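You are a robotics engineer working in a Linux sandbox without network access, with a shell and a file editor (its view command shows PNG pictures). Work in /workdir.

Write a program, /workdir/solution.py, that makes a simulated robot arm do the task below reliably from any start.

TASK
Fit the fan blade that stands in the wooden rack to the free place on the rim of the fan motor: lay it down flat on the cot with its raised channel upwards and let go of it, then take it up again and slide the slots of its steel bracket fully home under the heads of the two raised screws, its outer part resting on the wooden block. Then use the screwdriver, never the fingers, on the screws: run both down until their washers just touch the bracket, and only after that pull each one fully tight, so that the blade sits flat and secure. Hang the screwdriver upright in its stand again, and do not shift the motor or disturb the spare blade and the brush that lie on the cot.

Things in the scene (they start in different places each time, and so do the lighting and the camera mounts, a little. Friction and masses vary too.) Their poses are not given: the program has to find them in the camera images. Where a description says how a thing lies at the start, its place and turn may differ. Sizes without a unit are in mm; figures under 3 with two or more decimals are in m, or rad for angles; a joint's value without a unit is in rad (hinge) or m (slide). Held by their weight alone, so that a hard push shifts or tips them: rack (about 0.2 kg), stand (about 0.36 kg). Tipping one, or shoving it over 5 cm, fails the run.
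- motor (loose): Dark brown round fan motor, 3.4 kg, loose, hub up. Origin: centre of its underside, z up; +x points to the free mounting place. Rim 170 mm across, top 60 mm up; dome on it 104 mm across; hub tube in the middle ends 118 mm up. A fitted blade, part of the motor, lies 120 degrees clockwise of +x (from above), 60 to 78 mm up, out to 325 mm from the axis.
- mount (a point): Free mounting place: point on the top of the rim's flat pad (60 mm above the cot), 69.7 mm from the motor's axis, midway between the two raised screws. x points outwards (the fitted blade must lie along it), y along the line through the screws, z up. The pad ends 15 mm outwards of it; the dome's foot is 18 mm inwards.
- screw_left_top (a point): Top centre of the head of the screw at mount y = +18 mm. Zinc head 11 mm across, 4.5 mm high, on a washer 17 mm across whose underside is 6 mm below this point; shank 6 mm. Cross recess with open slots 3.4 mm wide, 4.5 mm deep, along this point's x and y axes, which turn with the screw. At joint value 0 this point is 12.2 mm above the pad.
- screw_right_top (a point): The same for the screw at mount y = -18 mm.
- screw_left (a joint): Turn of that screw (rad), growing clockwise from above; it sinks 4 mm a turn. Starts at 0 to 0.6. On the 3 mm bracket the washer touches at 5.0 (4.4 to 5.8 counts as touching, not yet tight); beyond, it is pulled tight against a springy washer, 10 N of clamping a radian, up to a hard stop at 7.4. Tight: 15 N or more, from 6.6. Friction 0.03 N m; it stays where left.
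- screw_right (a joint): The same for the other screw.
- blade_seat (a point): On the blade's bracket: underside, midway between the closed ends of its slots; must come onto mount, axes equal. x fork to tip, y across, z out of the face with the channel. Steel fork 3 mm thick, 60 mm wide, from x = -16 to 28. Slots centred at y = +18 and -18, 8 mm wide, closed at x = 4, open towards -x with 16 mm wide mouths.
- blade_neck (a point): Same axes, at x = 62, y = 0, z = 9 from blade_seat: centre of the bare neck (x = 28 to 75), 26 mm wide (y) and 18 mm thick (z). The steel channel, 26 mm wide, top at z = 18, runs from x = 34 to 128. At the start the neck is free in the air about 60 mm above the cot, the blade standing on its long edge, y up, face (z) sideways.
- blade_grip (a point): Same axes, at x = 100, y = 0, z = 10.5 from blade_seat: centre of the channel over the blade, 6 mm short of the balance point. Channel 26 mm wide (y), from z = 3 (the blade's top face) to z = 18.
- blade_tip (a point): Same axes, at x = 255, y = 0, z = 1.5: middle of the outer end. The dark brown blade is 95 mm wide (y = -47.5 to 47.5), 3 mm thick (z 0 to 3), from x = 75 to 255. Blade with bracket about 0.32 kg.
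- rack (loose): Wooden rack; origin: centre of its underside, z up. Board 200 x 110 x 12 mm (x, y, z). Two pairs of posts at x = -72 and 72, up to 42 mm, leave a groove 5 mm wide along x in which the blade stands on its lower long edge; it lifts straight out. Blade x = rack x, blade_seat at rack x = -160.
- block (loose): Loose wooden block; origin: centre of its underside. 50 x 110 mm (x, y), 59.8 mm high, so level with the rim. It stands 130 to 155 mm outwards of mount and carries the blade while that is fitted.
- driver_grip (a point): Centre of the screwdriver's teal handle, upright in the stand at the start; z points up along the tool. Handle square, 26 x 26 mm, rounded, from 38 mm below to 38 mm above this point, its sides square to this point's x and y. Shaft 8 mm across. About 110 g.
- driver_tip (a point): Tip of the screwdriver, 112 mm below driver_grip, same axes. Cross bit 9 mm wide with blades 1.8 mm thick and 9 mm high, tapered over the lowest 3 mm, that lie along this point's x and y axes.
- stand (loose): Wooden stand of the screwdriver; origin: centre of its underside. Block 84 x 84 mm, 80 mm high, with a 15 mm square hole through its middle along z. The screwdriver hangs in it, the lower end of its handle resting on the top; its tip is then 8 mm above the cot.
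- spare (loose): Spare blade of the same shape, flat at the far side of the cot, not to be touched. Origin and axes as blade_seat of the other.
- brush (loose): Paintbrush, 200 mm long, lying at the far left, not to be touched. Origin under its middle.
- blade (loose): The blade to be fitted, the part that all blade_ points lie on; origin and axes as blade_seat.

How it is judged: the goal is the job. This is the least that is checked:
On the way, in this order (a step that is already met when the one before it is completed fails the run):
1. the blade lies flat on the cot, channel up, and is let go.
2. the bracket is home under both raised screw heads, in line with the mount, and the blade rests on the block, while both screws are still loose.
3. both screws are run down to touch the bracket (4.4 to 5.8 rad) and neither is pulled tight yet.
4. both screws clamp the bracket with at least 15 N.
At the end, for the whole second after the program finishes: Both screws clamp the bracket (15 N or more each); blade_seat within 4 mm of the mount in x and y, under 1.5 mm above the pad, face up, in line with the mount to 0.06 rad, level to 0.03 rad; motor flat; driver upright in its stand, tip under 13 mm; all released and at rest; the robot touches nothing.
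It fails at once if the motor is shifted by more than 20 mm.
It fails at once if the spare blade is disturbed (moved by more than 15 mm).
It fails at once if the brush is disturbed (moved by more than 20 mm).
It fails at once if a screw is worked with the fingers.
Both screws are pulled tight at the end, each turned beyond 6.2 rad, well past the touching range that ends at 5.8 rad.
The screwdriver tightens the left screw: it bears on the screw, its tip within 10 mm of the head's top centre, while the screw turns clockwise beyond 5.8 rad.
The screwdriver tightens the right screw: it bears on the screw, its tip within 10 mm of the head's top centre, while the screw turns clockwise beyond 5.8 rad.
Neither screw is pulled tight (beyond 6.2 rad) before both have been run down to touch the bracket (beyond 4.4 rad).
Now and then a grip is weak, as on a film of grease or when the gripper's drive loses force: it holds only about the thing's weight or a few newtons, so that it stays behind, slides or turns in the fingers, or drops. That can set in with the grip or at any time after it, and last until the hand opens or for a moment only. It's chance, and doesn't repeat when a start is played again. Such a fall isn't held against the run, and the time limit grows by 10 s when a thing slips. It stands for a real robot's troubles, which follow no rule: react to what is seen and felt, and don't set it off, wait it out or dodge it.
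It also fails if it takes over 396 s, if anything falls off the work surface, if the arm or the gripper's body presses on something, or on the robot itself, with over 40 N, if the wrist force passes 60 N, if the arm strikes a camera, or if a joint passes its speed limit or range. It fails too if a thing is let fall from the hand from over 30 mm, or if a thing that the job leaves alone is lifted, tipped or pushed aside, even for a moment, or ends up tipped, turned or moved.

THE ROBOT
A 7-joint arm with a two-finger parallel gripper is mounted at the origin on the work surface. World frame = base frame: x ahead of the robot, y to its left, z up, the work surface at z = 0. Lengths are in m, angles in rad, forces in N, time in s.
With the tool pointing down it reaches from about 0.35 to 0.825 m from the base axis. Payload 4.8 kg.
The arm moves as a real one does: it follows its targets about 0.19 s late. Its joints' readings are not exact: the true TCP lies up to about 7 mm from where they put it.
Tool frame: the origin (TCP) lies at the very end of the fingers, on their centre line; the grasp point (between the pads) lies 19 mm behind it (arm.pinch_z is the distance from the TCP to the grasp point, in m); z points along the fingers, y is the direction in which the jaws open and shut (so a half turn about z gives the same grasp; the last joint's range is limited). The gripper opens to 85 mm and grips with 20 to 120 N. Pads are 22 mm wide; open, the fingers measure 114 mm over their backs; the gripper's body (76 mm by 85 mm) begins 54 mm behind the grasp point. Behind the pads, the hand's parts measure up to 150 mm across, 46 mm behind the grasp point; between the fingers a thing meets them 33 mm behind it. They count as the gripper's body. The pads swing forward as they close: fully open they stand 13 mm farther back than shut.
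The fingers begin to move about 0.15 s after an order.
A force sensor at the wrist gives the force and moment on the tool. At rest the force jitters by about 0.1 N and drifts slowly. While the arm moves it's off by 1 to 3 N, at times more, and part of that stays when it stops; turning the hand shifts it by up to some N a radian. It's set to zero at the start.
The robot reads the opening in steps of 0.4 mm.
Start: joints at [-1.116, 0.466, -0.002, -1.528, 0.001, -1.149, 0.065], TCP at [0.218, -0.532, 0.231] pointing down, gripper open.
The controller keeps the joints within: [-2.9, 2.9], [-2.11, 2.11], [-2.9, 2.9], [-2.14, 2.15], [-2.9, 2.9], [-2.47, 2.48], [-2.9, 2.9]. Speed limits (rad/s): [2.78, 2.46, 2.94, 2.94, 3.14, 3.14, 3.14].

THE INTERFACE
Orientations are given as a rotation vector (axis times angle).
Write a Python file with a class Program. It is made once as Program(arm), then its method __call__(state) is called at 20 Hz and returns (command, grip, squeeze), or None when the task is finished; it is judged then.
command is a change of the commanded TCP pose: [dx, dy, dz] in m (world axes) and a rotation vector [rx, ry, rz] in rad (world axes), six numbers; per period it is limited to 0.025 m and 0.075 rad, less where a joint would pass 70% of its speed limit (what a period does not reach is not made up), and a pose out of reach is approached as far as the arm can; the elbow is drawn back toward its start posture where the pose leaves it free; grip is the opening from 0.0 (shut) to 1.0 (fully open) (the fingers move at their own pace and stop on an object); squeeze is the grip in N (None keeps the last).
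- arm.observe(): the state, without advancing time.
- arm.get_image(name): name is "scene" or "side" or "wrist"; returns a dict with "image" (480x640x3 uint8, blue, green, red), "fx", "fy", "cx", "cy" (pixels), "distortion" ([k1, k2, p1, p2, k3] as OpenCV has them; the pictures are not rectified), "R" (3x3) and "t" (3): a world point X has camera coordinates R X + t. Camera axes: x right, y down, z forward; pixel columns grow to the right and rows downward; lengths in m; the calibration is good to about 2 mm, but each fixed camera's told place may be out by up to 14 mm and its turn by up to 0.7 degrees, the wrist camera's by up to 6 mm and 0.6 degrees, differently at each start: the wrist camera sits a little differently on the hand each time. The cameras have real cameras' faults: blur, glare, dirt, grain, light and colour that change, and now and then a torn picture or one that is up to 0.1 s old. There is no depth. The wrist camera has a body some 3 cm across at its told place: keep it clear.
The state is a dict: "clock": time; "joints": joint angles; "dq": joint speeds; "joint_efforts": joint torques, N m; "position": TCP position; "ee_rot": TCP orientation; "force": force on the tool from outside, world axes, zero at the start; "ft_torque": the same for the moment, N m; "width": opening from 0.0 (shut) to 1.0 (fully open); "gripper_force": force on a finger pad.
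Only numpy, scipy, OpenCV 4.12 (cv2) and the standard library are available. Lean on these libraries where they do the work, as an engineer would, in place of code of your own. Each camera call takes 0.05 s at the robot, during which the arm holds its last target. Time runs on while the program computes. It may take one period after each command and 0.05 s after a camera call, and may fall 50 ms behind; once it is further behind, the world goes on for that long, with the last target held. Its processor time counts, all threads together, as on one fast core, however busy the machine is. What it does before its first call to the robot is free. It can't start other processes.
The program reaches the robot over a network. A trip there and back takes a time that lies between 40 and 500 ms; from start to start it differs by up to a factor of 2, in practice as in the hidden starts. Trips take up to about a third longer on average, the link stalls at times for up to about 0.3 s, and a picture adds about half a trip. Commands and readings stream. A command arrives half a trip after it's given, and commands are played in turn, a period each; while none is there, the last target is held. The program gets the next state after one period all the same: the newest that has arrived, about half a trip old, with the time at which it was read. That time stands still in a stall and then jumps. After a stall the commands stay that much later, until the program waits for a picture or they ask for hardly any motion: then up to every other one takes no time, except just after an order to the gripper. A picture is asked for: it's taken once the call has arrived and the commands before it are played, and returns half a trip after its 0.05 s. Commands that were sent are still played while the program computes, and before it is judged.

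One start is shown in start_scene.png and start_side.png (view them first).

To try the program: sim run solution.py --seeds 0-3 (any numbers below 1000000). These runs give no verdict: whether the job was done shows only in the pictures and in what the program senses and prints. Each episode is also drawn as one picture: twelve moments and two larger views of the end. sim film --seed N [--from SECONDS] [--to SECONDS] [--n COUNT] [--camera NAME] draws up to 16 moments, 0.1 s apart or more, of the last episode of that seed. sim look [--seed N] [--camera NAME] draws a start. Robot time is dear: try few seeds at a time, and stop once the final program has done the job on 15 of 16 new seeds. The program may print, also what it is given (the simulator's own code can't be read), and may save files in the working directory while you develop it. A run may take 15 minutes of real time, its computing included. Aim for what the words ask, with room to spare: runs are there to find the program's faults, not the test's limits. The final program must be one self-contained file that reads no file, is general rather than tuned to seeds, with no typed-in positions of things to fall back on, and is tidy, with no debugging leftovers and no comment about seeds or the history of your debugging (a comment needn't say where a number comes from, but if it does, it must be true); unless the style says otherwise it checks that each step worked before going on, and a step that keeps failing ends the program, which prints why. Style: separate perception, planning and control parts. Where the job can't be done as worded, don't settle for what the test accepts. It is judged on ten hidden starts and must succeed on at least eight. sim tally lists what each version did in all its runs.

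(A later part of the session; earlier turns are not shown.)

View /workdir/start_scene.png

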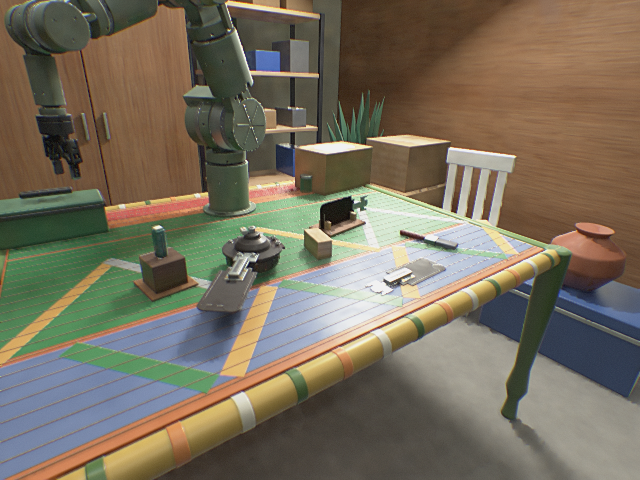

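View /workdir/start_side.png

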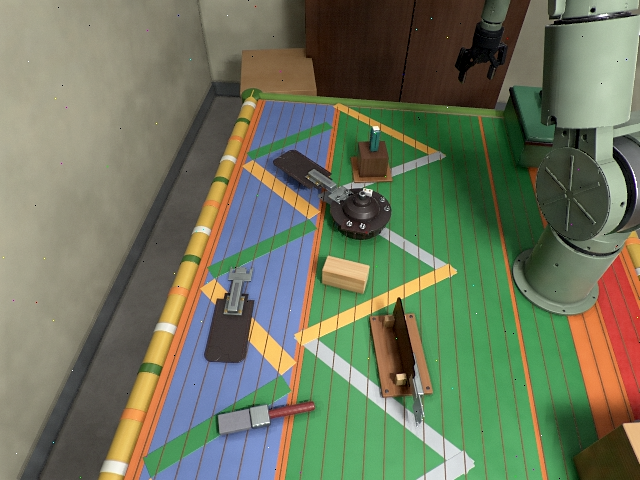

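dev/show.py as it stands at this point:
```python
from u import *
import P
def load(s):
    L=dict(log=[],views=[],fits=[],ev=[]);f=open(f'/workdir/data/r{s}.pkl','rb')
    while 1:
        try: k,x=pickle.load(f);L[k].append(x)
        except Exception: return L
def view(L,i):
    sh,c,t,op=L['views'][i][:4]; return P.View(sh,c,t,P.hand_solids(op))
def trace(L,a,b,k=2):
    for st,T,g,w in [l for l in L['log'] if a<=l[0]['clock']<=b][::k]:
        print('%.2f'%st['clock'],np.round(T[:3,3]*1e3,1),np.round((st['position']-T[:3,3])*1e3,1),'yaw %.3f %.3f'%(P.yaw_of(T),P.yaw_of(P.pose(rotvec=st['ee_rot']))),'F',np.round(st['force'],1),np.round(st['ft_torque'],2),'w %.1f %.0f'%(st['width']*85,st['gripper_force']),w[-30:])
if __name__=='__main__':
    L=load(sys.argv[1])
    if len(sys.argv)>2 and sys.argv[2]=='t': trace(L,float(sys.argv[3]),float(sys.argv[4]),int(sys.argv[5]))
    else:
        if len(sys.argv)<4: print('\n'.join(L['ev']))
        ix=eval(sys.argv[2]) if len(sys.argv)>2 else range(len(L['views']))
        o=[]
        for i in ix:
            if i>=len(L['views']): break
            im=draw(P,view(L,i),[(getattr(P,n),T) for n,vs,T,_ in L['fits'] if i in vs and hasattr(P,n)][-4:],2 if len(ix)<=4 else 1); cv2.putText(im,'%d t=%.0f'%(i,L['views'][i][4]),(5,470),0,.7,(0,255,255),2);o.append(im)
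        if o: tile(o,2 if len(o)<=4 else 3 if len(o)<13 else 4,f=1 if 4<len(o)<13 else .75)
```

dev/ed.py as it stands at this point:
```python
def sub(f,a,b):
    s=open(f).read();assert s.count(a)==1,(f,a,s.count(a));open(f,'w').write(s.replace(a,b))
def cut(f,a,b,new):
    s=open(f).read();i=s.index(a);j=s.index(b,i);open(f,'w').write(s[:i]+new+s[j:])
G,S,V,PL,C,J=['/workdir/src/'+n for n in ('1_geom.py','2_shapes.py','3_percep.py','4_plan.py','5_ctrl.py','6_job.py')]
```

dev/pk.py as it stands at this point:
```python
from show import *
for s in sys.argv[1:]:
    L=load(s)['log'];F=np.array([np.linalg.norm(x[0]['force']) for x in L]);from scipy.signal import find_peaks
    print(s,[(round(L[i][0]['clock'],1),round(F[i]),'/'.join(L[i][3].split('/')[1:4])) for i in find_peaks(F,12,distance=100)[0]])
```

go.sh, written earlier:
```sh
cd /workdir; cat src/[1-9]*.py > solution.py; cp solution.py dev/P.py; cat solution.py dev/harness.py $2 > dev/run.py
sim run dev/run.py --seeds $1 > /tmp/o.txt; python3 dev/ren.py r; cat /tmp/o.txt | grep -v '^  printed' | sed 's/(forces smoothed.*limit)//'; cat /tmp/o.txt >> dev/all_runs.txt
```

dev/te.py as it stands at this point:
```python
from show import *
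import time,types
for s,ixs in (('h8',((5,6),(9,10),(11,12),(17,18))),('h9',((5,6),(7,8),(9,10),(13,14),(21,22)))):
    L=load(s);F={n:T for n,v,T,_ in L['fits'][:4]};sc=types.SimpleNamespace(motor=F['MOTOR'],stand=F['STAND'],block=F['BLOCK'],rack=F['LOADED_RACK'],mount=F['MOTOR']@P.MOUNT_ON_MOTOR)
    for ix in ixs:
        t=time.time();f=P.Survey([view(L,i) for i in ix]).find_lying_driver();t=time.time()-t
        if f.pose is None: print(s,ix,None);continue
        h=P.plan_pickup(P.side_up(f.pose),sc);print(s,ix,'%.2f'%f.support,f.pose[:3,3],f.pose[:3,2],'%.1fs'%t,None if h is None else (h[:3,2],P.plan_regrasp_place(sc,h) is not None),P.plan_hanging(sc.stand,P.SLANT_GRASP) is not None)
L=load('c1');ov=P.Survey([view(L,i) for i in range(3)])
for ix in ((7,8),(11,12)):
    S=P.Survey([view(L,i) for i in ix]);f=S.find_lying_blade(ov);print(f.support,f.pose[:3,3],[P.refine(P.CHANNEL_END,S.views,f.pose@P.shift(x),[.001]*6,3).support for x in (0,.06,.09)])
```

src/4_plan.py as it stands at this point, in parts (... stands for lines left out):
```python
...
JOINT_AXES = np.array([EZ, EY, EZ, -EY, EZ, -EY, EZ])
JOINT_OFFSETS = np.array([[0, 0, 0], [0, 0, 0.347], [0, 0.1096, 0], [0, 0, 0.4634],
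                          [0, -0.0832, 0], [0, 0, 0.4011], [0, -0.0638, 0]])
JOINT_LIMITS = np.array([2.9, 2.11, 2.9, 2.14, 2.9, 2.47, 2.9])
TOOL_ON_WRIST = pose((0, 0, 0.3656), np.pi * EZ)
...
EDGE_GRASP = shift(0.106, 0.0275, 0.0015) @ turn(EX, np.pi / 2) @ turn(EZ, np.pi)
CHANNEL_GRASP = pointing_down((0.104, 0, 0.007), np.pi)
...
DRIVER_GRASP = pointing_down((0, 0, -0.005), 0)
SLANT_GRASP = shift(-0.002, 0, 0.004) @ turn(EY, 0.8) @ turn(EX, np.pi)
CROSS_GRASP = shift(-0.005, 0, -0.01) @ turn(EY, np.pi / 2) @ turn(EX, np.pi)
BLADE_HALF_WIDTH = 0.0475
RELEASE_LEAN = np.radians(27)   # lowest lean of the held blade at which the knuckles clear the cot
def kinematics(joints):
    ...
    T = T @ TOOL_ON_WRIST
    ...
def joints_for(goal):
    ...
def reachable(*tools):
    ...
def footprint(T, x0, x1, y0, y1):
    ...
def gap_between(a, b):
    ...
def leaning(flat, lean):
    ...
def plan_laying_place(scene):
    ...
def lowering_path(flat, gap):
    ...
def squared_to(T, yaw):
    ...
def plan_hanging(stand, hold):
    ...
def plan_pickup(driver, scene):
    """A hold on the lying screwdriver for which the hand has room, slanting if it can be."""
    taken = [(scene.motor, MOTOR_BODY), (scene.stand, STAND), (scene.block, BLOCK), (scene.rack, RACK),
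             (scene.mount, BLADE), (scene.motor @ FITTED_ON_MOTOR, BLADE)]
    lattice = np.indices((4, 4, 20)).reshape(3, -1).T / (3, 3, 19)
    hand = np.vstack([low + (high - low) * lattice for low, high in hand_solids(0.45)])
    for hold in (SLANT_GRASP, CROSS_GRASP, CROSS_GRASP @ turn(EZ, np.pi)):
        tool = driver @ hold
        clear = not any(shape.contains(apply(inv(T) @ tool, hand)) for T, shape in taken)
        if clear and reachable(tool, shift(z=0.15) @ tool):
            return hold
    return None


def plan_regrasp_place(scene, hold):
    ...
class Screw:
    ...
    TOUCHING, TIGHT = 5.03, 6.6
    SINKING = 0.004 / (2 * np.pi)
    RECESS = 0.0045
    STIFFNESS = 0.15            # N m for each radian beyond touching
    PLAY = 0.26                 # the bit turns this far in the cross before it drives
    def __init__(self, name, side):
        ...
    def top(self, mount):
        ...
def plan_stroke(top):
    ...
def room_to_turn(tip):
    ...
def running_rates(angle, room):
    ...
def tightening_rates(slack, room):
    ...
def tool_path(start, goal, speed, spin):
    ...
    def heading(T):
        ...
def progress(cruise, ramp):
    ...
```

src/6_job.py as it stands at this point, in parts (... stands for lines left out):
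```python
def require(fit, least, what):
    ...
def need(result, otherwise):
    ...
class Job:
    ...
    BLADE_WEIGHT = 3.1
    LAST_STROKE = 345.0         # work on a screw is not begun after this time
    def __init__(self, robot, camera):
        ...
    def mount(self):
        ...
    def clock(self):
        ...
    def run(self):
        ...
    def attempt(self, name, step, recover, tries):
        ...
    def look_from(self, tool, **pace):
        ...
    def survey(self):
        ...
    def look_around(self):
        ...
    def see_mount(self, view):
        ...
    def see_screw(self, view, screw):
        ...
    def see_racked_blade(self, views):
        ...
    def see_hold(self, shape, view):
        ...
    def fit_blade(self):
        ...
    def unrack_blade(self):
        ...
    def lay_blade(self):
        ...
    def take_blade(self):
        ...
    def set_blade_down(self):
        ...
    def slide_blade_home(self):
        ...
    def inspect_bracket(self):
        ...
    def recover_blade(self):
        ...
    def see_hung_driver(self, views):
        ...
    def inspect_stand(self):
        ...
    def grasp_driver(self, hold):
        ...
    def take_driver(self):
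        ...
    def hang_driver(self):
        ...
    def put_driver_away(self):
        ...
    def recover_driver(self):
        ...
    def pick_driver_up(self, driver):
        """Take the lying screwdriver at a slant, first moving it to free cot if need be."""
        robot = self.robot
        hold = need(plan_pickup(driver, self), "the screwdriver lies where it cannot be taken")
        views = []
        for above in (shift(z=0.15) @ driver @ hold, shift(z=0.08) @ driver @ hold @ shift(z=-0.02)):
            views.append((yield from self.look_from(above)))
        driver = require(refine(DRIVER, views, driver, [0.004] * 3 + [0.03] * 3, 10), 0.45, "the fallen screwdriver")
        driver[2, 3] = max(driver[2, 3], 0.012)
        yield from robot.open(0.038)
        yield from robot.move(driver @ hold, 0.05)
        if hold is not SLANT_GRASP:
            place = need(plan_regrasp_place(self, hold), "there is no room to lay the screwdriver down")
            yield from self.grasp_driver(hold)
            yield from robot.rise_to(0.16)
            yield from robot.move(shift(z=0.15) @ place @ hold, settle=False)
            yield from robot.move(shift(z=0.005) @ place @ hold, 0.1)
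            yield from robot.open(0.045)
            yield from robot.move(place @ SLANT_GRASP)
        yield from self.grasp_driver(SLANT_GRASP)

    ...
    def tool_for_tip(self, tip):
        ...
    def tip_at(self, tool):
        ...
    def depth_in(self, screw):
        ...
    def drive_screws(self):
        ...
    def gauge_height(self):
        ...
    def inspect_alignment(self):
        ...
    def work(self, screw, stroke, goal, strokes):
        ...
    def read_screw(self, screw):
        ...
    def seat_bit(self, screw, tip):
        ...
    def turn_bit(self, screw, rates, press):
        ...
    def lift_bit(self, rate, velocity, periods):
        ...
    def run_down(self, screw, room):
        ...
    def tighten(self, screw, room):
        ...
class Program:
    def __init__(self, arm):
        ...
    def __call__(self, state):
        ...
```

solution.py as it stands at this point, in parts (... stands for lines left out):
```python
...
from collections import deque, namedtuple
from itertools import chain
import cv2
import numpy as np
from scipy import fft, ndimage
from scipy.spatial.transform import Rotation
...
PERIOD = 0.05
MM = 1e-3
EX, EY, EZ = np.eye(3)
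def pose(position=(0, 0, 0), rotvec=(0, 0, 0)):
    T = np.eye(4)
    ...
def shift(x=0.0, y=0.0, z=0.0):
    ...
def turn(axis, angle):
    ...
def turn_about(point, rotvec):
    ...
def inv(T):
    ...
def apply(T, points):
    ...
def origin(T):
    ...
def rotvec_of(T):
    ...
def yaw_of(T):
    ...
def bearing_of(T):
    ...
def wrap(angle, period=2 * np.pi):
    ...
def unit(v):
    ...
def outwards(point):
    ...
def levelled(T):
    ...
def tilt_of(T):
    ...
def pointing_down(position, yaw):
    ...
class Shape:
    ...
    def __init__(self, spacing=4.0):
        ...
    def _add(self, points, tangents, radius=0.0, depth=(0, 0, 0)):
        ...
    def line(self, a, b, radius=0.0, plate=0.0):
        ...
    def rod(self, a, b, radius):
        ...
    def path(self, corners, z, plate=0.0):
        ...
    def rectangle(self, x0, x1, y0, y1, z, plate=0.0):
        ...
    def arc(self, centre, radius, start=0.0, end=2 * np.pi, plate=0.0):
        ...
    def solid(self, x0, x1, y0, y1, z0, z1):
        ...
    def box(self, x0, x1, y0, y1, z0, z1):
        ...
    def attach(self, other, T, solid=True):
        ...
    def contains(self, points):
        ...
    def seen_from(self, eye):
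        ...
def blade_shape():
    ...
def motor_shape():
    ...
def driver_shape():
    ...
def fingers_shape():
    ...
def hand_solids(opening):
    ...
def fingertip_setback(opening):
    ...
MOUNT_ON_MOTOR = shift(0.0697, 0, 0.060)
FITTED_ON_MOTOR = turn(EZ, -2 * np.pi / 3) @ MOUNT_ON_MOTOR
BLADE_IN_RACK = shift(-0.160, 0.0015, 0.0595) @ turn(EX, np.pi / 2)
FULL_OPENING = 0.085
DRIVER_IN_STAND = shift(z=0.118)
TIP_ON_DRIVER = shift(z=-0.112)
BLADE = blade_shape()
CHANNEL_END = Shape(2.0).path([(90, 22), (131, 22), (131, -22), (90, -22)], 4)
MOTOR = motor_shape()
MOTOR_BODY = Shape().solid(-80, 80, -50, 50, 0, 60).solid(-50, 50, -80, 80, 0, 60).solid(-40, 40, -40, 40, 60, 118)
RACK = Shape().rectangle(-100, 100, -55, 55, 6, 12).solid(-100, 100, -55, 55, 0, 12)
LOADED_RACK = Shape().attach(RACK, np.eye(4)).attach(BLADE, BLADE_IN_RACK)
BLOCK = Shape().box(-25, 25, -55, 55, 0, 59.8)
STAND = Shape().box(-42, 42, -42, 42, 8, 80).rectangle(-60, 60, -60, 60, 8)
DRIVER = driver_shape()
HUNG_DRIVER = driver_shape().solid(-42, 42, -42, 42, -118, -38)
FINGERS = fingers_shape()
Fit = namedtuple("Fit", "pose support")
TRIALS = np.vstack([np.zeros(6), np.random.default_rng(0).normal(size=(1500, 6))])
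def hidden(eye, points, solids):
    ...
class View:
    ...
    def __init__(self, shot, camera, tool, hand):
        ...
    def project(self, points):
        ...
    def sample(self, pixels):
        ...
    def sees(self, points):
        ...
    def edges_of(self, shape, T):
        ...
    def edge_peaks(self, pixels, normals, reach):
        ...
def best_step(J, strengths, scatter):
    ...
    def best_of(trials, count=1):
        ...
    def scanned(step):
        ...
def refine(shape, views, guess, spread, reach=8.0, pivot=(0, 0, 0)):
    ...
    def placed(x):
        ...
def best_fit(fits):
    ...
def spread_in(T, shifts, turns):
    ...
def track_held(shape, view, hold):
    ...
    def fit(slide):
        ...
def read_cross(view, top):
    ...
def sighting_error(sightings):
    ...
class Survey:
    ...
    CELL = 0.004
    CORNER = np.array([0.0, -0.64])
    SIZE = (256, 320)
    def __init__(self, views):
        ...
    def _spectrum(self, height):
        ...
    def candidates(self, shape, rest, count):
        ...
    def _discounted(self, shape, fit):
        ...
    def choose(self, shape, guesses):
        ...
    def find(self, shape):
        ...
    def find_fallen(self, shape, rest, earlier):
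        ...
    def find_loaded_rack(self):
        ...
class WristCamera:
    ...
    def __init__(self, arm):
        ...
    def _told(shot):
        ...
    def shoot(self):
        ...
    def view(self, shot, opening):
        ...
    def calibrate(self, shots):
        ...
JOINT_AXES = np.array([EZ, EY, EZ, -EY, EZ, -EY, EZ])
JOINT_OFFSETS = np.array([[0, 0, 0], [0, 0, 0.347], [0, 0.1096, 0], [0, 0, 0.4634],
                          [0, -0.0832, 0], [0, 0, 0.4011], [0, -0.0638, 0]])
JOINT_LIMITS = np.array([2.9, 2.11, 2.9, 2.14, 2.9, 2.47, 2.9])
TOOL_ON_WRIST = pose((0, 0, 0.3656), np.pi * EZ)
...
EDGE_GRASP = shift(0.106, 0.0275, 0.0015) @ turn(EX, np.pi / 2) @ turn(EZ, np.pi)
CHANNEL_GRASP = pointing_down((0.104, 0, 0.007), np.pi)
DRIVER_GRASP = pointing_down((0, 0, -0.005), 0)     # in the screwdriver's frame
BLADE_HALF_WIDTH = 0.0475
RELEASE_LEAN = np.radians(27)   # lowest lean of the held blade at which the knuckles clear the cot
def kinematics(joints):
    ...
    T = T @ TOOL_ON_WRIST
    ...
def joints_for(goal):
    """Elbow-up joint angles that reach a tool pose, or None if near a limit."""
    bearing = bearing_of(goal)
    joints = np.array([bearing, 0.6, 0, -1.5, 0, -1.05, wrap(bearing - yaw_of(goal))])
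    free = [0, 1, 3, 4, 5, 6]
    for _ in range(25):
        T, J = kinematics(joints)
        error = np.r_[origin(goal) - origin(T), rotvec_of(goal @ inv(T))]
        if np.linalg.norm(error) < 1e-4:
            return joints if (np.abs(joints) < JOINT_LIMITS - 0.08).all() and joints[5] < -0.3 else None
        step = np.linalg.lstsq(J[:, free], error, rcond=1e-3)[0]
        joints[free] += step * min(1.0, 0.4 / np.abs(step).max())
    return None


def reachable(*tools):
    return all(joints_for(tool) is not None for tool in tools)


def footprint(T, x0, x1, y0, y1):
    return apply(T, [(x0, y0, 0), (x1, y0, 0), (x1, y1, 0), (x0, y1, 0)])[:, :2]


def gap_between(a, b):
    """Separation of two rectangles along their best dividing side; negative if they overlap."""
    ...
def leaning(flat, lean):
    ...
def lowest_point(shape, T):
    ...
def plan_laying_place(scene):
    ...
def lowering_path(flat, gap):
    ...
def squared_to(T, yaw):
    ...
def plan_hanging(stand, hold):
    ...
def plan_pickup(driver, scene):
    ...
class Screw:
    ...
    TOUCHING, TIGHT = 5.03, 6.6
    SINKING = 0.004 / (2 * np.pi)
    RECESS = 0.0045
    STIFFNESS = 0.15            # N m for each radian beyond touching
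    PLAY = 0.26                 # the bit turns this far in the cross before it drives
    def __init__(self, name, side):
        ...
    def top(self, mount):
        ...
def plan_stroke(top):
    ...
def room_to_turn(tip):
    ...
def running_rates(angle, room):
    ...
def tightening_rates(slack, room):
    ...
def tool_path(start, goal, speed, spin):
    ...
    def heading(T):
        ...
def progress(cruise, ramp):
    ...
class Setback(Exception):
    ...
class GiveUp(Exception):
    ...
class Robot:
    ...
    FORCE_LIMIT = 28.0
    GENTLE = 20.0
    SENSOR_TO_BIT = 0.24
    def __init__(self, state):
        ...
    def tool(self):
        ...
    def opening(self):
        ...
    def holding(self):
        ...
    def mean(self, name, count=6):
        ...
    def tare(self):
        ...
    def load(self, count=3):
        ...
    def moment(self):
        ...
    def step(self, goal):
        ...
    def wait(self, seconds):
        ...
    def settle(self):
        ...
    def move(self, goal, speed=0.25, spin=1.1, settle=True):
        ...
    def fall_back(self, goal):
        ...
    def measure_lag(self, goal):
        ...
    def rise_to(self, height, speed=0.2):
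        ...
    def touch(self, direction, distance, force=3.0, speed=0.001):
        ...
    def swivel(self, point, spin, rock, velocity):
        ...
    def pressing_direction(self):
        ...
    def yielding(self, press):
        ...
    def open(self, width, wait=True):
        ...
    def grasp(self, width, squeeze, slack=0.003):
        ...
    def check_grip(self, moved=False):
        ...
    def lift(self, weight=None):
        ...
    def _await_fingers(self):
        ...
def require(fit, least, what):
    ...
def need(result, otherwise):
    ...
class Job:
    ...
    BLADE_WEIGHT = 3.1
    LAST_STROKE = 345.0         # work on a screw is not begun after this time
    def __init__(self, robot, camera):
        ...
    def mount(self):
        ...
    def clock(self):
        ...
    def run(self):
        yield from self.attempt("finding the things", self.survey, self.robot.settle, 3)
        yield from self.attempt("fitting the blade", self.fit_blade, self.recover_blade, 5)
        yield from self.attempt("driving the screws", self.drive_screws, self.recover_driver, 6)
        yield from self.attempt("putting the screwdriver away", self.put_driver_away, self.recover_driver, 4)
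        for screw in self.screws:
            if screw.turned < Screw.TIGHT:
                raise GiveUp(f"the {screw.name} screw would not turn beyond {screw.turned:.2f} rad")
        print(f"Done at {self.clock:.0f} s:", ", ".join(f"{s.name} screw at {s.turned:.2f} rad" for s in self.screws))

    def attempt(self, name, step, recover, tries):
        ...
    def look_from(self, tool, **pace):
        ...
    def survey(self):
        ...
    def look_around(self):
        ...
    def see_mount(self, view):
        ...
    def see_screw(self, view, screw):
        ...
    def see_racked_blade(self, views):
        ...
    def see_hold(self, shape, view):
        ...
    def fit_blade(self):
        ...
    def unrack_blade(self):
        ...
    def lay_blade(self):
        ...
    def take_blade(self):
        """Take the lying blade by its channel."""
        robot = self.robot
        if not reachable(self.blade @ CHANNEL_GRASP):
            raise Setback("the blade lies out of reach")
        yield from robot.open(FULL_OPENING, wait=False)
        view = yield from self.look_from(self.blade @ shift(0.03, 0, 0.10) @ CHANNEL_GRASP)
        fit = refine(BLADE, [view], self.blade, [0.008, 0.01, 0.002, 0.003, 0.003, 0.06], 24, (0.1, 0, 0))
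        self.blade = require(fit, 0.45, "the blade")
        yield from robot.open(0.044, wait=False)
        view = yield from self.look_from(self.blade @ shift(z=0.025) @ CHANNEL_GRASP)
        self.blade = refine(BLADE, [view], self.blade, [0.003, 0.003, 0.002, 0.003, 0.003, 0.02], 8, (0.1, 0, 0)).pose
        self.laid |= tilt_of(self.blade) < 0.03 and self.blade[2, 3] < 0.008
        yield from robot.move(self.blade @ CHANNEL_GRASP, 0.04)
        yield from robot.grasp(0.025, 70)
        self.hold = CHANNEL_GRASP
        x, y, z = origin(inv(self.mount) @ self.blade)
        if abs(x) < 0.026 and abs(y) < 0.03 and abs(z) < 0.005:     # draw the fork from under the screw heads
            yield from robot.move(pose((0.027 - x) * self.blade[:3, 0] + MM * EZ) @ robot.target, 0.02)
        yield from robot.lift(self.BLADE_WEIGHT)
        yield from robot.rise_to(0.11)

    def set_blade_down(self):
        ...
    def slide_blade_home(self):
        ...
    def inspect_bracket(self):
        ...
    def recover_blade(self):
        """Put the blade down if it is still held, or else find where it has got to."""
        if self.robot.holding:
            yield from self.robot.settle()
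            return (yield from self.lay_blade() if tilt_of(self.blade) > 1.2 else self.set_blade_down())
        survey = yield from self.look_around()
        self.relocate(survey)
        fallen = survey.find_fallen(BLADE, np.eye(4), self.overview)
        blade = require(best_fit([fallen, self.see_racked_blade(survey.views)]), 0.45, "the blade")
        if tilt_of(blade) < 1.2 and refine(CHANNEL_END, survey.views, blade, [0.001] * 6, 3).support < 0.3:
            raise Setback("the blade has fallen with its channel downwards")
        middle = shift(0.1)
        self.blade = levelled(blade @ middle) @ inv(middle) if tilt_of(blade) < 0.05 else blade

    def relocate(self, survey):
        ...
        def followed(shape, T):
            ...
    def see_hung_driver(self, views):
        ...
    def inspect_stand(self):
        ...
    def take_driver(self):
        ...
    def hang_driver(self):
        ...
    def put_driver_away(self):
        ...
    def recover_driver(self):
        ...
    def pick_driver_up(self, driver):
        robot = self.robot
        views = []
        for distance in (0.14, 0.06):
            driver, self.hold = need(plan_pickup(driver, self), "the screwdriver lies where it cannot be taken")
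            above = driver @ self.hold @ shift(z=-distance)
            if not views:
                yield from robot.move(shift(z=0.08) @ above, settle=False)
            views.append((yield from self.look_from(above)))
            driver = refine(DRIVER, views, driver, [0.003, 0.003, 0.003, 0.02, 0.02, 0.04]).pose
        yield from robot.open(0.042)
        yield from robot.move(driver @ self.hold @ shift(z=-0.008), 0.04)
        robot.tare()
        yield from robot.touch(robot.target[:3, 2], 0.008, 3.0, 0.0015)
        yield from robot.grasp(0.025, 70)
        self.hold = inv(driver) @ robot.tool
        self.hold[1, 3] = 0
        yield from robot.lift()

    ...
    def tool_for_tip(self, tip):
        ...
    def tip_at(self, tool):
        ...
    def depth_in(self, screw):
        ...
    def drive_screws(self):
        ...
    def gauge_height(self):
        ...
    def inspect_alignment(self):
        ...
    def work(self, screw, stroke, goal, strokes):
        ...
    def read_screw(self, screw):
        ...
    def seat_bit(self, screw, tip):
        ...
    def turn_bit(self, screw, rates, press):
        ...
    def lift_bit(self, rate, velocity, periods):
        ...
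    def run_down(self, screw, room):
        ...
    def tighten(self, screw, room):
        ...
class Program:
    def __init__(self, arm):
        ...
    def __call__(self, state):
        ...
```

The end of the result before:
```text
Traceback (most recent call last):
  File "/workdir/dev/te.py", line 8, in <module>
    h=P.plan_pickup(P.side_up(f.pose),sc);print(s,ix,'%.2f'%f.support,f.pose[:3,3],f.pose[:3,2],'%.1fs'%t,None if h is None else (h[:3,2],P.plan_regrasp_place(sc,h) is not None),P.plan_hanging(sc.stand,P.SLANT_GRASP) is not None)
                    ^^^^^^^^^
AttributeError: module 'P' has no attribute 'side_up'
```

```bash
cd /workdir/dev; sed -i 's/P.side_up(f.pose)/f.pose/; s/f.pose\[:3,2\],/f.pose[:3,2],f.pose[2,1].round(2),/' te.py; python3 te.py
```

```text
h8 (5, 6) 0.59 [ 0.392  -0.1669  0.0158] [ 0.4199  0.9057 -0.059 ] -0.0 0.7s None True
h8 (9, 10) 0.55 [ 0.3996 -0.1674  0.036 ] [0.5261 0.7788 0.3416] -0.03 0.7s (array([-0.7174, -0.    , -0.6967]), True) True
h8 (11, 12) None
h8 (17, 18) None
h9 (5, 6) 0.66 [ 0.35   -0.3455  0.0231] [-0.1817 -0.981   0.0679] 0.01 0.6s (array([-0.7174, -0.    , -0.6967]), True) True
h9 (7, 8) 0.69 [ 0.3565 -0.3488  0.0169] [-0.1751 -0.982   0.0712] -0.01 0.6s (array([-0.7174, -0.    , -0.6967]), True) True
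h9 (9, 10) 0.63 [ 0.3519 -0.3491  0.0143] [-0.1516 -0.984   0.0939] -0.03 0.6s (array([-0.7174, -0.    , -0.6967]), True) True
h9 (13, 14) 0.71 [ 0.358  -0.3494  0.0202] [-0.2075 -0.9739  0.0919] 0.01 0.6s (array([-0.7174, -0.    , -0.6967]), True) True
h9 (21, 22) 0.62 [ 0.594  -0.269   0.0086] [ 0.9729 -0.229   0.0335] -0.02 0.7s None True
0.7709020561215708 [ 0.3357  0.4755 -0.0026] [np.float64(0.8614065171430954), np.float64(0.27648147893509395), np.float64(0.2503505963757636)]
0.7505200950609375 [ 0.3365  0.4763 -0.0001] [np.float64(0.9066248398978402), np.float64(0.30250842429063296), np.float64(0.3075105395565774)]
```

```bash
cd /workdir/dev; python3 - <<'E'
from show import *
for r in (.33,.36,.4,.43,.5,.75,.8):
    print(r,[P.joints_for(P.pointing_down((r,0,z),-1.5)) for z in (.01,.16)])
E
```

```text
0.33 [None, None]
0.36 [None, None]
0.4 [None, None]
0.43 [None, array([ 0.0871,  0.2814,  0.    , -2.0164, -0.    , -0.8438,  1.5871])]
0.5 [array([ 0.0749,  0.6572,  0.    , -1.9172, -0.    , -0.5672,  1.5749]), array([ 0.0749,  0.4054,  0.    , -1.8296,  0.    , -0.9066,  1.5749])]
0.75 [array([ 0.0499,  1.0512,  0.    , -1.0459,  0.    , -1.0445,  1.5499]), array([ 0.0499,  0.9005,  0.    , -0.9463,  0.    , -1.2949,  1.5499])]
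0.8 [array([ 0.0468,  1.1738,  0.    , -0.7818, -0.    , -1.186 ,  1.5468]), array([ 0.0468,  1.048 ,  0.    , -0.6547, -0.    , -1.4389,  1.5468])]
```

```bash
cd /workdir && python3 - <<'E'
import sys;sys.path.insert(0,'dev')
from ed import *
sub(PL,"or None if near a limit","or None")
sub(PL,"            return joints if (np.abs(joints) < JOINT_LIMITS - 0.08).all() and joints[5] < -0.3 else None","            return joints")
cut(PL,"def reachable","def footprint",'''def reachable(*tools, elbow_margin=0.08):
    """Whether the poses keep the joints off their limits and the wrist bent."""
    limits = JOINT_LIMITS - [0.08, 0.08, 0.08, elbow_margin, 0.08, 0.08, 0.15]
    return all(q is not None and (np.abs(q) < limits).all() and q[5] < -0.3 for q in map(joints_for, tools))


''')
sub(PL,"reachable(tool, shift(z=0.15) @ tool)","reachable(tool, shift(z=0.15) @ tool, elbow_margin=0)")
sub(J,"reachable(self.blade @ CHANNEL_GRASP)","reachable(self.blade @ CHANNEL_GRASP, elbow_margin=0)")
sub(J,"3).support < 0.3:","3).support < 0.4:")
cut(J,"        hold = need(plan_pickup","        if hold is not SLANT",'''        views, above = [], pose(origin(driver) + 0.14 * EZ, bearing_of(driver) * EZ)
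        for side in (-0.06, 0.06):
            views.append((yield from self.look_from(above @ pointing_down((-0.02, side, 0), 0))))
        driver = require(Survey(views).find_lying_driver(), 0.4, "the fallen screwdriver")
        driver = refine(DRIVER, views, driver, [0.003, 0.003, 0.003, 0.03, 0.05, 0.01]).pose
        driver[2, 3] = max(driver[2, 3], 0.012)
        hold = need(plan_pickup(driver, self), "the screwdriver lies where it cannot be taken")
        yield from robot.open(0.038, wait=False)
        yield from robot.move(shift(z=0.1) @ driver @ hold, settle=False)
        yield from robot.move(shift(z=0.035) @ driver @ hold, 0.08)
        yield from robot.move(driver @ hold, 0.03)
''')
E
cat > dev/x9.py <<'E'
def _drop(gen,at,n=8,w=.45):
    for k,c in enumerate(gen): yield (c[0],w,c[2]) if at<=k<at+n else c
def _run(self):
    r=self.robot
    yield from self.survey()
    if self.motor[0,3]>.57 and abs(self.motor[1,3]+.122)<.005:
      places=[pose(apply(self.mount,(0,0,0))*[1,1,0]+(-.13,-.15,.004),-.7*EZ),pose(origin(self.mount)+(0,0,.03),1.5*EZ)]
      def st():
        if not places: return (yield from self.put_driver_away())
        p=places.pop(0)
        yield from self.take_driver()
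        yield from r.move(self.tool_for_tip(shift(z=.16-p[2,3])@p));yield from r.move(self.tool_for_tip(p@turn(EY,.2)),.1)
        yield from _drop(chain(r.move(shift(z=.1)@r.target),r.wait(2)),0,25,.8)
      yield from self.attempt('drv',st,self.recover_driver,4)
    else:
      a,b=self.lay_blade,self.slide_blade_home
      def a2(): self.lay_blade=a; yield from _drop(a(),28,8,.15)
      def b2(): self.slide_blade_home=b3; yield from _drop(b(),35)
      def b3(): self.slide_blade_home=b; yield from _drop(b(),270,40,.5)
      self.lay_blade=a2;self.slide_blade_home=b2
      yield from self.attempt("fitting the blade", self.fit_blade, self.recover_blade, 5)
Job.run=_run
E
bash dev/go.sh 8-10 dev/x9.py; cd dev; for s in 8 9 10; do python3 show.py $s 'range(0)' | grep -v choose| cut -c1-150; done; python3 pk.py 8 9 10
```

```text
seed 8: ran (117.67 s, 5.2 s of it while the program computed)
  peaks : {'wrist_N': 11.69, 'joint_speed': 0.4}
    /workdir/data/tmp_119604826959.pkl
    32 s, drv: the grip is weak
    65 s, drv: it slipped out of the fingers
    89 s, drv: there is no room to lay the screwdriver down
    116 s, drv: there is no room to lay the screwdriver down
    Stopped at 116 s: drv failed 4 times
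    lag 0.85
seed 9: ran (198.42 s, 10.01 s of it while the program computed)
  peaks : {'wrist_N': 44.36, 'joint_speed': 0.37}
    /workdir/data/tmp_119903508370.pkl
    29 s, fitting the blade: it slipped out of the fingers
    80 s, fitting the blade: it slipped out of the fingers
    123 s, fitting the blade: the bracket is not home
    144 s, fitting the blade: the hand ran into something
    lag 0.57
seed 10: ran (209.68 s, 13.58 s of it while the program computed)
  peaks : {'wrist_N': 49.15, 'joint_speed': 0.36}
    /workdir/data/tmp_119618459280.pkl
    31 s, fitting the blade: it slipped out of the fingers
    83 s, fitting the blade: it slipped out of the fingers
    128 s, fitting the blade: the bracket is not home
    169 s, fitting the blade: the bracket is not home
    208 s, fitting the blade: the bracket is not home
    Stopped at 208 s: fitting the blade failed 5 times
    lag 0.73
seed 8 drawn, picture: /workdir/pics/film_51_8.png
seed 9 drawn, picture: /workdir/pics/film_51_9.png
seed 10 drawn, picture: /workdir/pics/film_51_10.png
3 run
23.3 inspect_stand fit STAND v[3, 4] sup 0.87 d [-1.02 -0.35 -1.58] [-1.12  2.17 -2.86] at [ 448.42 -326.84   -1.8 ]
23.3 see_hung_driver fit HUNG_DRIVER v[3, 4] sup 0.75 d [0.16 0.05 0.51] [ 0.63 -2.16  3.54] at [ 448.93 -327.62  118.13]
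39.7 see_hung_driver fit HUNG_DRIVER v[5, 6] sup 0.75 d [0.   0.   0.14] [-0.44  0.16 -2.  ] at [ 449.26 -327.5   116.76]
45.7 inspect_stand fit STAND v[7, 8] sup 0.84 d [1.05 0.09 0.63] [-0.82 -0.63  0.91] at [ 449.68 -327.59   -1.12]
45.7 see_hung_driver fit HUNG_DRIVER v[7, 8] sup 0.79 d [0.05 0.02 0.35] [-0.83 -0.48 -1.33] at [ 449.75 -326.97  118.36]
72.4 see_hung_driver fit HUNG_DRIVER v[9, 10] sup 0.32 d [-0.21 -0.05 -0.03] [-0.02 -0.02  0.19] at [ 445.86 -327.13  118.73]
72.4 find_lying_driver DRIVER 0.66 [736.07  28.91  11.99] yaw -2.463 tilt 1.55
78.8 find_lying_driver DRIVER 0.68 [736.4   30.12  13.02] yaw 1.931 tilt 1.55
78.8 pick_driver_up fit DRIVER v[11, 12] sup 0.68 d [-0.27  0.96  0.05] [-10.78 -12.25   2.88] at [736.15  29.19  12.78]
99.1 see_hung_driver fit HUNG_DRIVER v[13, 14] sup 0.22 d [ 0.06 -0.18 -0.  ] [ 0.01  0.   -0.83] at [ 448.48 -326.29  118.51]
99.1 find_lying_driver DRIVER 0.61 [737.01  29.47  11.78] yaw 2.853 tilt 1.53
105.6 find_lying_driver DRIVER 0.67 [732.87  29.29   6.97] yaw 2.665 tilt 1.44
105.6 pick_driver_up fit DRIVER v[15, 16] sup 0.66 d [ 4.81 -0.61  3.87] [ -45.41 -105.23    1.67] at [736.17  29.07  12.22]
19.6 unrack_blade fit LOADED_RACK v[3, 4] sup 0.56 d [-0.68 -1.11  2.35] [1.73 1.62 0.41] at [368.   267.08  -2.48]
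19.6 see_racked_blade fit BLADE v[3, 4] sup 0.63 d [0.34 0.41 1.15] [42.68 -2.11 -0.73] at [401.26 423.1   57.8 ]
36.8 find_lying_blade BLADE 0.77 [338.42 537.49   2.94] yaw -1.746 tilt 0.15
36.8 see_racked_blade fit BLADE v[5, 6] sup 0.27 d [-8.62 -0.43  5.82] [107.37  12.5    0.27] at [399.65 432.4   55.32]
36.8 recover_blade fit CHANNEL_END v[5, 6] sup 0.94 d [-0.    0.05  0.07] [-0.01 -0.01  0.01] at [338.46 537.49   3.02]
41.8 take_blade fit BLADE v[7] sup 0.71 d [ 0.94 -1.47  0.57] [-0.5   0.77 -0.99] at [336.74 536.84   3.31]
44.2 take_blade fit BLADE v[8] sup 0.74 d [ 0.97 -0.26  0.66] [-0.06  0.27  1.72] at [336.22 535.96   3.95]
52.5 held BLADE v9 sup 0.68 MOVED [-2.03 -0.54 -5.86] [-0.05 21.02  3.56] tip [108.38  -0.55 124.84]
65.1 touch (array([264.34, 446.51,  12.73]), np.float64(10.4))
68.8 take_blade fit BLADE v[10] sup 0.70 d [-1.05  0.52 -1.  ] [-0.1   0.69 -2.35] at [286.78 550.91  -1.  ]
71.1 take_blade fit BLADE v[11] sup 0.65 d [ 1.06 -0.26  0.64] [0.37 0.05 0.24] at [286.3  549.92  -0.35]
88.0 find_lying_blade BLADE 0.82 [511.45 231.01  12.31] yaw 2.860 tilt 0.02
88.0 see_racked_blade fit BLADE v[12, 13] sup 0.29 d [-11.35   0.04   1.94] [11.31  6.41 -0.04] at [404.01 434.27  55.8 ]
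88.0 recover_blade fit CHANNEL_END v[12, 13] sup 0.92 d [0.49 0.06 0.43] [-0.02 -0.05  0.01] at [510.96 231.1   12.74]
93.8 take_blade fit BLADE v[14] sup 0.75 d [ 0.98  1.72 -0.17] [-0.52  0.97 -0.65] at [510.03 229.63  11.12]
96.2 take_blade fit BLADE v[15] sup 0.70 d [ 0.65 -0.06  1.09] [-0.05  0.32  0.26] at [509.42 229.86  12.21]
104.7 see_mount fit MOTOR v[16] sup 0.73 d [-1.49  3.62 -0.76] [-0.   -0.   -0.18] at [ 508.23 -115.65   -1.81]
104.7 held BLADE v16 sup 0.66  [ 0.38 -0.16 -0.94] [ 0.04 -4.1   0.14] tip [103.16  -0.15 119.94]
104.7 slide_blade_home fit BLADE v[16] sup 0.70 d [ 0.41 -0.12 -1.28] [ 0.56 -2.31 -3.03] at [512.6   -9.22 119.17]
107.1 see_mount fit MOTOR v[17] sup 0.67 d [ 0.14  0.08 -0.05] [ 0.   -0.01 -0.69] at [ 508.14 -115.51   -1.87]
107.1 held BLADE v17 sup 0.70  [ 0.01 -0.01 -0.19] [ 0.23 -0.07  0.01] tip [103.59  -0.11 120.23]
107.1 slide_blade_home fit BLADE v[17] sup 0.71 d [ 0.03 -0.01 -0.14] [0.52 4.59 0.11] at [508.91 -20.27  67.03]
112.7 touch (array([508.83,  83.76,  67.96]), np.float64(1.8))
117.6 touch None
119.6 touch (array([508.68,  59.58,  68.46]), np.float64(3.2))
122.7 see_mount fit MOTOR v[18] sup 0.63 d [ 0.35 -0.15 -0.53] [ 0.04  0.06 -2.58] at [ 508.3  -115.17   -2.4 ]
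122.7 inspect_bracket fit BLADE v[18] sup 0.66 d [ 3.63 -0.13 -1.01] [-0.14  0.71  1.55] at [509.76 -40.41  60.16]
131.3 find_lying_blade BLADE 0.74 [512.09 -39.05  60.42] yaw 1.569 tilt 0.06
131.3 see_racked_blade fit BLADE v[19, 20] sup 0.31 d [-13.08   0.11   1.23] [-2.11  7.68 -0.22] at [405.58 436.71  54.87]
131.3 recover_blade fit CHANNEL_END v[19, 20] sup 0.95 d [ 0.22 -0.28  0.44] [ 0.01 -0.05 -0.04] at [512.34 -38.83  60.88]
137.2 take_blade fit BLADE v[21] sup 0.71 d [-1.61  2.87 -0.84] [-0.04  0.04 -0.31] at [509.27 -40.66  59.42]
139.7 take_blade fit BLADE v[22] sup 0.59 d [0.3  0.12 0.17] [-0.17  0.4  -3.28] at [509.14 -40.36  59.58]
150.1 held BLADE v23 sup 0.58 MOVED [ 16.77   1.47 -36.99] [   0.33 -334.42  -14.89] tip [ 50.47   1.23 149.79]
160.0 touch (array([266.54, 456.28,  14.27]), np.float64(6.7))
164.0 take_blade fit BLADE v[24] sup 0.72 d [-1.49 -0.56 -1.06] [-0.11  0.88  5.72] at [286.5  552.57  -1.06]
166.6 take_blade fit BLADE v[25] sup 0.71 d [ 1.08 -0.32  0.71] [0.45 0.25 0.73] at [285.96 551.57  -0.35]
176.7 see_mount fit MOTOR v[26] sup 0.45 d [-0.41  3.9   0.36] [0.03 0.   2.24] at [ 504.4  -115.54   -2.05]
176.7 held BLADE v26 sup 0.68  [-0.21 -0.31 -0.33] [-0.02 -0.26  1.53] tip [104.18  -0.31 119.33]
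176.7 slide_blade_home fit BLADE v[26] sup 0.71 d [-0.24 -0.27 -0.42] [ 0.3   2.68 -2.  ] at [509.68 -10.96 118.15]
179.1 see_mount fit MOTOR v[27] sup 0.44 d [ 0.29 -0.28  0.36] [0.04 0.   3.07] at [ 504.68 -115.25   -1.7 ]
179.1 held BLADE v27 sup 0.72  [-0.05 -0.    0.1 ] [0.2  1.66 0.2 ] tip [104.46  -0.25 119.59]
179.1 slide_blade_home fit BLADE v[27] sup 0.75 d [-0.07 -0.01  0.26] [ 0.41 12.39  0.74] at [505.14 -20.25  67.16]
184.9 touch (array([504.86,  84.68,  67.41]), np.float64(2.6))
189.9 touch None
193.1 touch (array([504.76,  58.17,  67.91]), np.float64(5.5))
196.3 see_mount fit MOTOR v[28] sup 0.52 d [-0.21 -2.24 -0.57] [-0.06  0.02  6.18] at [ 506.92 -115.47   -2.26]
196.3 inspect_bracket fit BLADE v[28] sup 0.63 d [ 0.37 -0.49 -0.32] [-0.14  0.23  3.87] at [505.39 -45.72  59.64]
196.3 cross v28 sup 0.98 [-1.42 -0.03] dturn 0.23
196.3    SCREW left 0.53
196.3 cross v28 sup 0.98 [0.26 0.86] dturn -0.27
196.3    SCREW right 0.03
21.6 unrack_blade fit LOADED_RACK v[3, 4] sup 0.61 d [ 0.92 -0.89 -0.31] [-0.28 -0.36 -0.83] at [363.72 271.12  -2.87]
21.6 see_racked_blade fit BLADE v[3, 4] sup 0.60 d [0.19 0.27 1.6 ] [38.96 -0.2  -0.42] at [354.87 430.69  56.87]
39.9 find_lying_blade BLADE 0.77 [263.41 537.34   2.03] yaw -1.475 tilt 0.14
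39.9 see_racked_blade fit BLADE v[5, 6] sup 0.26 d [-1.29  0.08 -0.96] [ 1.47  0.5  -0.17] at [357.35 432.31  56.68]
39.9 recover_blade fit CHANNEL_END v[5, 6] sup 0.95 d [ 0.03  0.   -0.01] [-0.01 -0.    0.  ] at [263.42 537.31   2.03]
45.2 take_blade fit BLADE v[7] sup 0.76 d [ 0.38 -0.31  1.07] [-0.33  0.6  -1.04] at [262.99 536.95   3.06]
47.8 take_blade fit BLADE v[8] sup 0.75 d [ 0.53 -0.02  0.73] [-0.02  0.2   0.68] at [262.92 536.43   3.79]
57.0 held BLADE v9 sup 0.70  [-0.21 -0.17 -0.27] [-0.08  0.19  0.8 ] tip [104.23  -0.18 119.27]
67.7 touch (array([214.35, 439.24,   8.22]), np.float64(6.8))
71.5 take_blade fit BLADE v[10] sup 0.76 d [-1.13  0.18 -0.58] [-0.19  0.92 -0.91] at [208.81 544.22  -0.58]
74.0 take_blade fit BLADE v[11] sup 0.72 d [0.4  0.01 0.45] [-0.03  0.   -0.29] at [208.84 543.82  -0.13]
91.5 find_lying_blade BLADE 0.77 [537.91 277.15   3.13] yaw 3.123 tilt 0.08
91.5 see_racked_blade fit BLADE v[12, 13] sup 0.37 d [-3.33 -0.86 -8.87] [-128.72  -14.26    0.42] at [365.13 434.78  55.75]
91.5 recover_blade fit CHANNEL_END v[12, 13] sup 0.93 d [ 0.27 -0.07  0.25] [-0.03 -0.03 -0.  ] at [537.67 277.23   3.41]
96.9 take_blade fit BLADE v[14] sup 0.69 d [ 0.88  1.58 -1.24] [-0.6  -0.27 -1.38] at [536.91 275.55   2.  ]
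99.4 take_blade fit BLADE v[15] sup 0.64 d [-0.13  0.3  -0.17] [-0.72 -0.32  2.46] at [537.01 275.25   1.83]
109.2 see_mount fit MOTOR v[16] sup 0.75 d [-3.12  1.93 -2.08] [-0.01 -0.   -0.2 ] at [ 584.77 -133.14   -3.21]
109.2 held BLADE v16 sup 0.68  [ 0.27 -0.27 -1.05] [-0.25 -5.9   1.81] tip [103.07  -0.29 120.05]
109.2 slide_blade_home fit BLADE v[16] sup 0.71 d [ 0.26 -0.23 -1.83] [ -0.38 -13.14   0.4 ] at [635.25 -37.91 119.  ]
111.7 see_mount fit MOTOR v[17] sup 0.64 d [-0.26  0.24 -0.4 ] [-0.01  0.   -1.34] at [ 584.44 -133.27   -3.61]
111.7 held BLADE v17 sup 0.71  [ 0.07  0.03 -0.71] [-0.19 -3.86 -0.3 ] tip [103.34  -0.22 120.17]
111.7 slide_blade_home fit BLADE v[17] sup 0.73 d [ 0.06  0.02 -1.29] [-0.44 -9.84 -0.25] at [627.97 -48.02  64.91]
114.5 touch (array([673.87,  45.  ,  67.91]), np.float64(0.7))
119.8 touch None
124.5 touch None
127.7 see_mount fit MOTOR v[18] sup 0.58 d [ 0.87 -0.61  0.17] [-0.1   0.03  0.05] at [ 585.38 -132.76   -3.44]
127.7 inspect_bracket fit BLADE v[18] sup 0.64 d [ 4.06  0.04 -1.07] [ 0.11  0.72 -3.27] at [617.16 -70.36  60.85]
137.0 find_lying_blade BLADE 0.72 [618.49 -68.18  58.85] yaw 1.104 tilt 0.05
137.0 see_racked_blade fit BLADE v[19, 20] sup 0.30 d [ 3.12 -0.15 -2.34] [-49.35  -2.44   0.11] at [358.96 427.98  56.45]
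137.0 recover_blade fit CHANNEL_END v[19, 20] sup 0.90 d [ 0.35 -0.14  0.43] [ 0.01 -0.06 -0.03] at [618.75 -67.93  59.29]
143.5 take_blade fit BLADE v[21] sup 0.77 d [-2.44  0.51 -1.14] [-0.14 -0.19 -1.19] at [616.93 -70.13  58.12]
146.1 take_blade fit BLADE v[22] sup 0.71 d [0.05 0.   0.78] [ 0.56 -0.17  1.04] at [616.95 -70.08  58.9 ]
156.7 see_mount fit MOTOR v[23] sup 0.75 d [-0.56  0.39 -0.56] [-0.01  0.   -0.34] at [ 584.78 -133.09   -4.  ]
156.7 held BLADE v23 sup 0.71  [ 0.1  -0.17 -0.65] [ 0.   -2.62  1.12] tip [103.61  -0.17 119.65]
156.7 slide_blade_home fit BLADE v[23] sup 0.71 d [ 0.11 -0.14 -1.01] [ 0.09 -3.83  0.24] at [632.76 -39.97 116.71]
159.1 see_mount fit MOTOR v[24] sup 0.66 d [-0.2   0.25  0.4 ] [-0.01  0.   -0.59] at [ 584.46 -133.15   -3.6 ]
159.1 held BLADE v24 sup 0.73  [-0.02 -0.   -0.22] [ 0.09 -0.62 -0.15] tip [103.87  -0.14 119.82]
159.1 slide_blade_home fit BLADE v[24] sup 0.73 d [-0.06  0.01 -0.35] [ 0.22  2.25 -0.24] at [627.45 -48.44  63.56]
163.1 touch (array([674.13,  45.11,  67.14]), np.float64(0.6))
165.7 touch (array([673.83,  44.52,  67.64]), np.float64(0.7))
169.2 see_mount fit MOTOR v[25] sup 0.71 d [ 0.91 -0.63  0.29] [-0.12  0.03 -0.03] at [ 585.44 -132.63   -3.3 ]
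169.2 inspect_bracket fit BLADE v[25] sup 0.72 d [-0.99 -0.49  0.41] [ 0.19 -0.38 -1.79] at [627.51 -49.69  59.24]
178.4 find_lying_blade BLADE 0.73 [628.53 -48.15  59.23] yaw 1.106 tilt 0.05
178.4 see_racked_blade fit BLADE v[26, 27] sup 0.32 d [ 4.72 -0.15 -2.05] [-49.87  -0.45   0.09] at [358.76 426.37  56.45]
178.4 recover_blade fit CHANNEL_END v[26, 27] sup 0.85 d [ 0.21 -0.2   0.48] [ 0.01 -0.06 -0.03] at [628.78 -48.04  59.72]
185.4 take_blade fit BLADE v[28] sup 0.76 d [-2.69  0.61 -1.49] [0.62 0.2  0.92] at [626.85 -50.31  57.7 ]
188.0 take_blade fit BLADE v[29] sup 0.61 d [-0.07  0.21  1.16] [ 1.28  0.18 -3.63] at [626.58 -50.26  58.85]
197.2 see_mount fit MOTOR v[30] sup 0.75 d [-0.73  0.42 -0.68] [-0.01  0.    0.01] at [ 584.74 -133.09   -3.98]
197.2 held BLADE v30 sup 0.59  [ 0.29  0.45 -0.57] [ 0.57 -3.49 -3.88] tip [103.32   0.51 119.57]
197.2 slide_blade_home fit BLADE v[30] sup 0.60 d [ 0.29  0.49 -1.05] [ 0.93 -7.11 -1.92] at [631.64 -39.46 115.14]
199.7 see_mount fit MOTOR v[31] sup 0.66 d [-0.17  0.23  0.37] [-0.01  0.   -0.58] at [ 584.46 -133.14   -3.61]
199.7 held BLADE v31 sup 0.63  [ 0.03 -0.01 -0.3 ] [ 0.4  -1.8   0.05] tip [103.53   0.52 119.61]
199.7 slide_blade_home fit BLADE v[31] sup 0.64 d [ 0.01 -0.01 -0.57] [ 1.14 -6.43 -1.11] at [627.78 -47.66  64.45]
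202.1 touch (array([674.42,  44.8 ,  68.55]), np.float64(1.8))
204.1 touch (array([673.89,  43.77,  69.05]), np.float64(1.2))
207.6 see_mount fit MOTOR v[32] sup 0.73 d [ 0.94 -0.66  0.26] [-0.09  0.04  0.52] at [ 585.47 -132.6    -3.35]
207.6 inspect_bracket fit BLADE v[32] sup 0.71 d [-0.96 -1.58 -0.65] [ 0.18  0.36 11.1 ] at [628.97 -51.27  60.49]
8 []
9 [(65.4, 14, 'fit_blade/set_blade_down/open'), (74.9, 22, 'fit_blade/take_blade/lift'), (99.8, 21, 'fit_blade/take_blade/lift'), (113.0, 13, 'fit_blade/b3/_drop'), (119.4, 40, 'fit_blade/b3/_drop'), (143.4, 43, 'fit_blade/take_blade/move'), (170.3, 31, 'fit_blade/take_blade/lift')]
10 [(78.2, 23, 'fit_blade/take_blade/lift'), (102.7, 14, 'fit_blade/take_blade/grasp'), (123.9, 15, 'fit_blade/b3/_drop'), (151.6, 25, 'fit_blade/take_blade/move'), (165.5, 51, 'fit_blade/slide_blade_home/_t'), (193.7, 33, 'fit_blade/take_blade/lift'), (204.6, 39, 'fit_blade/slide_blade_home/open')]
```

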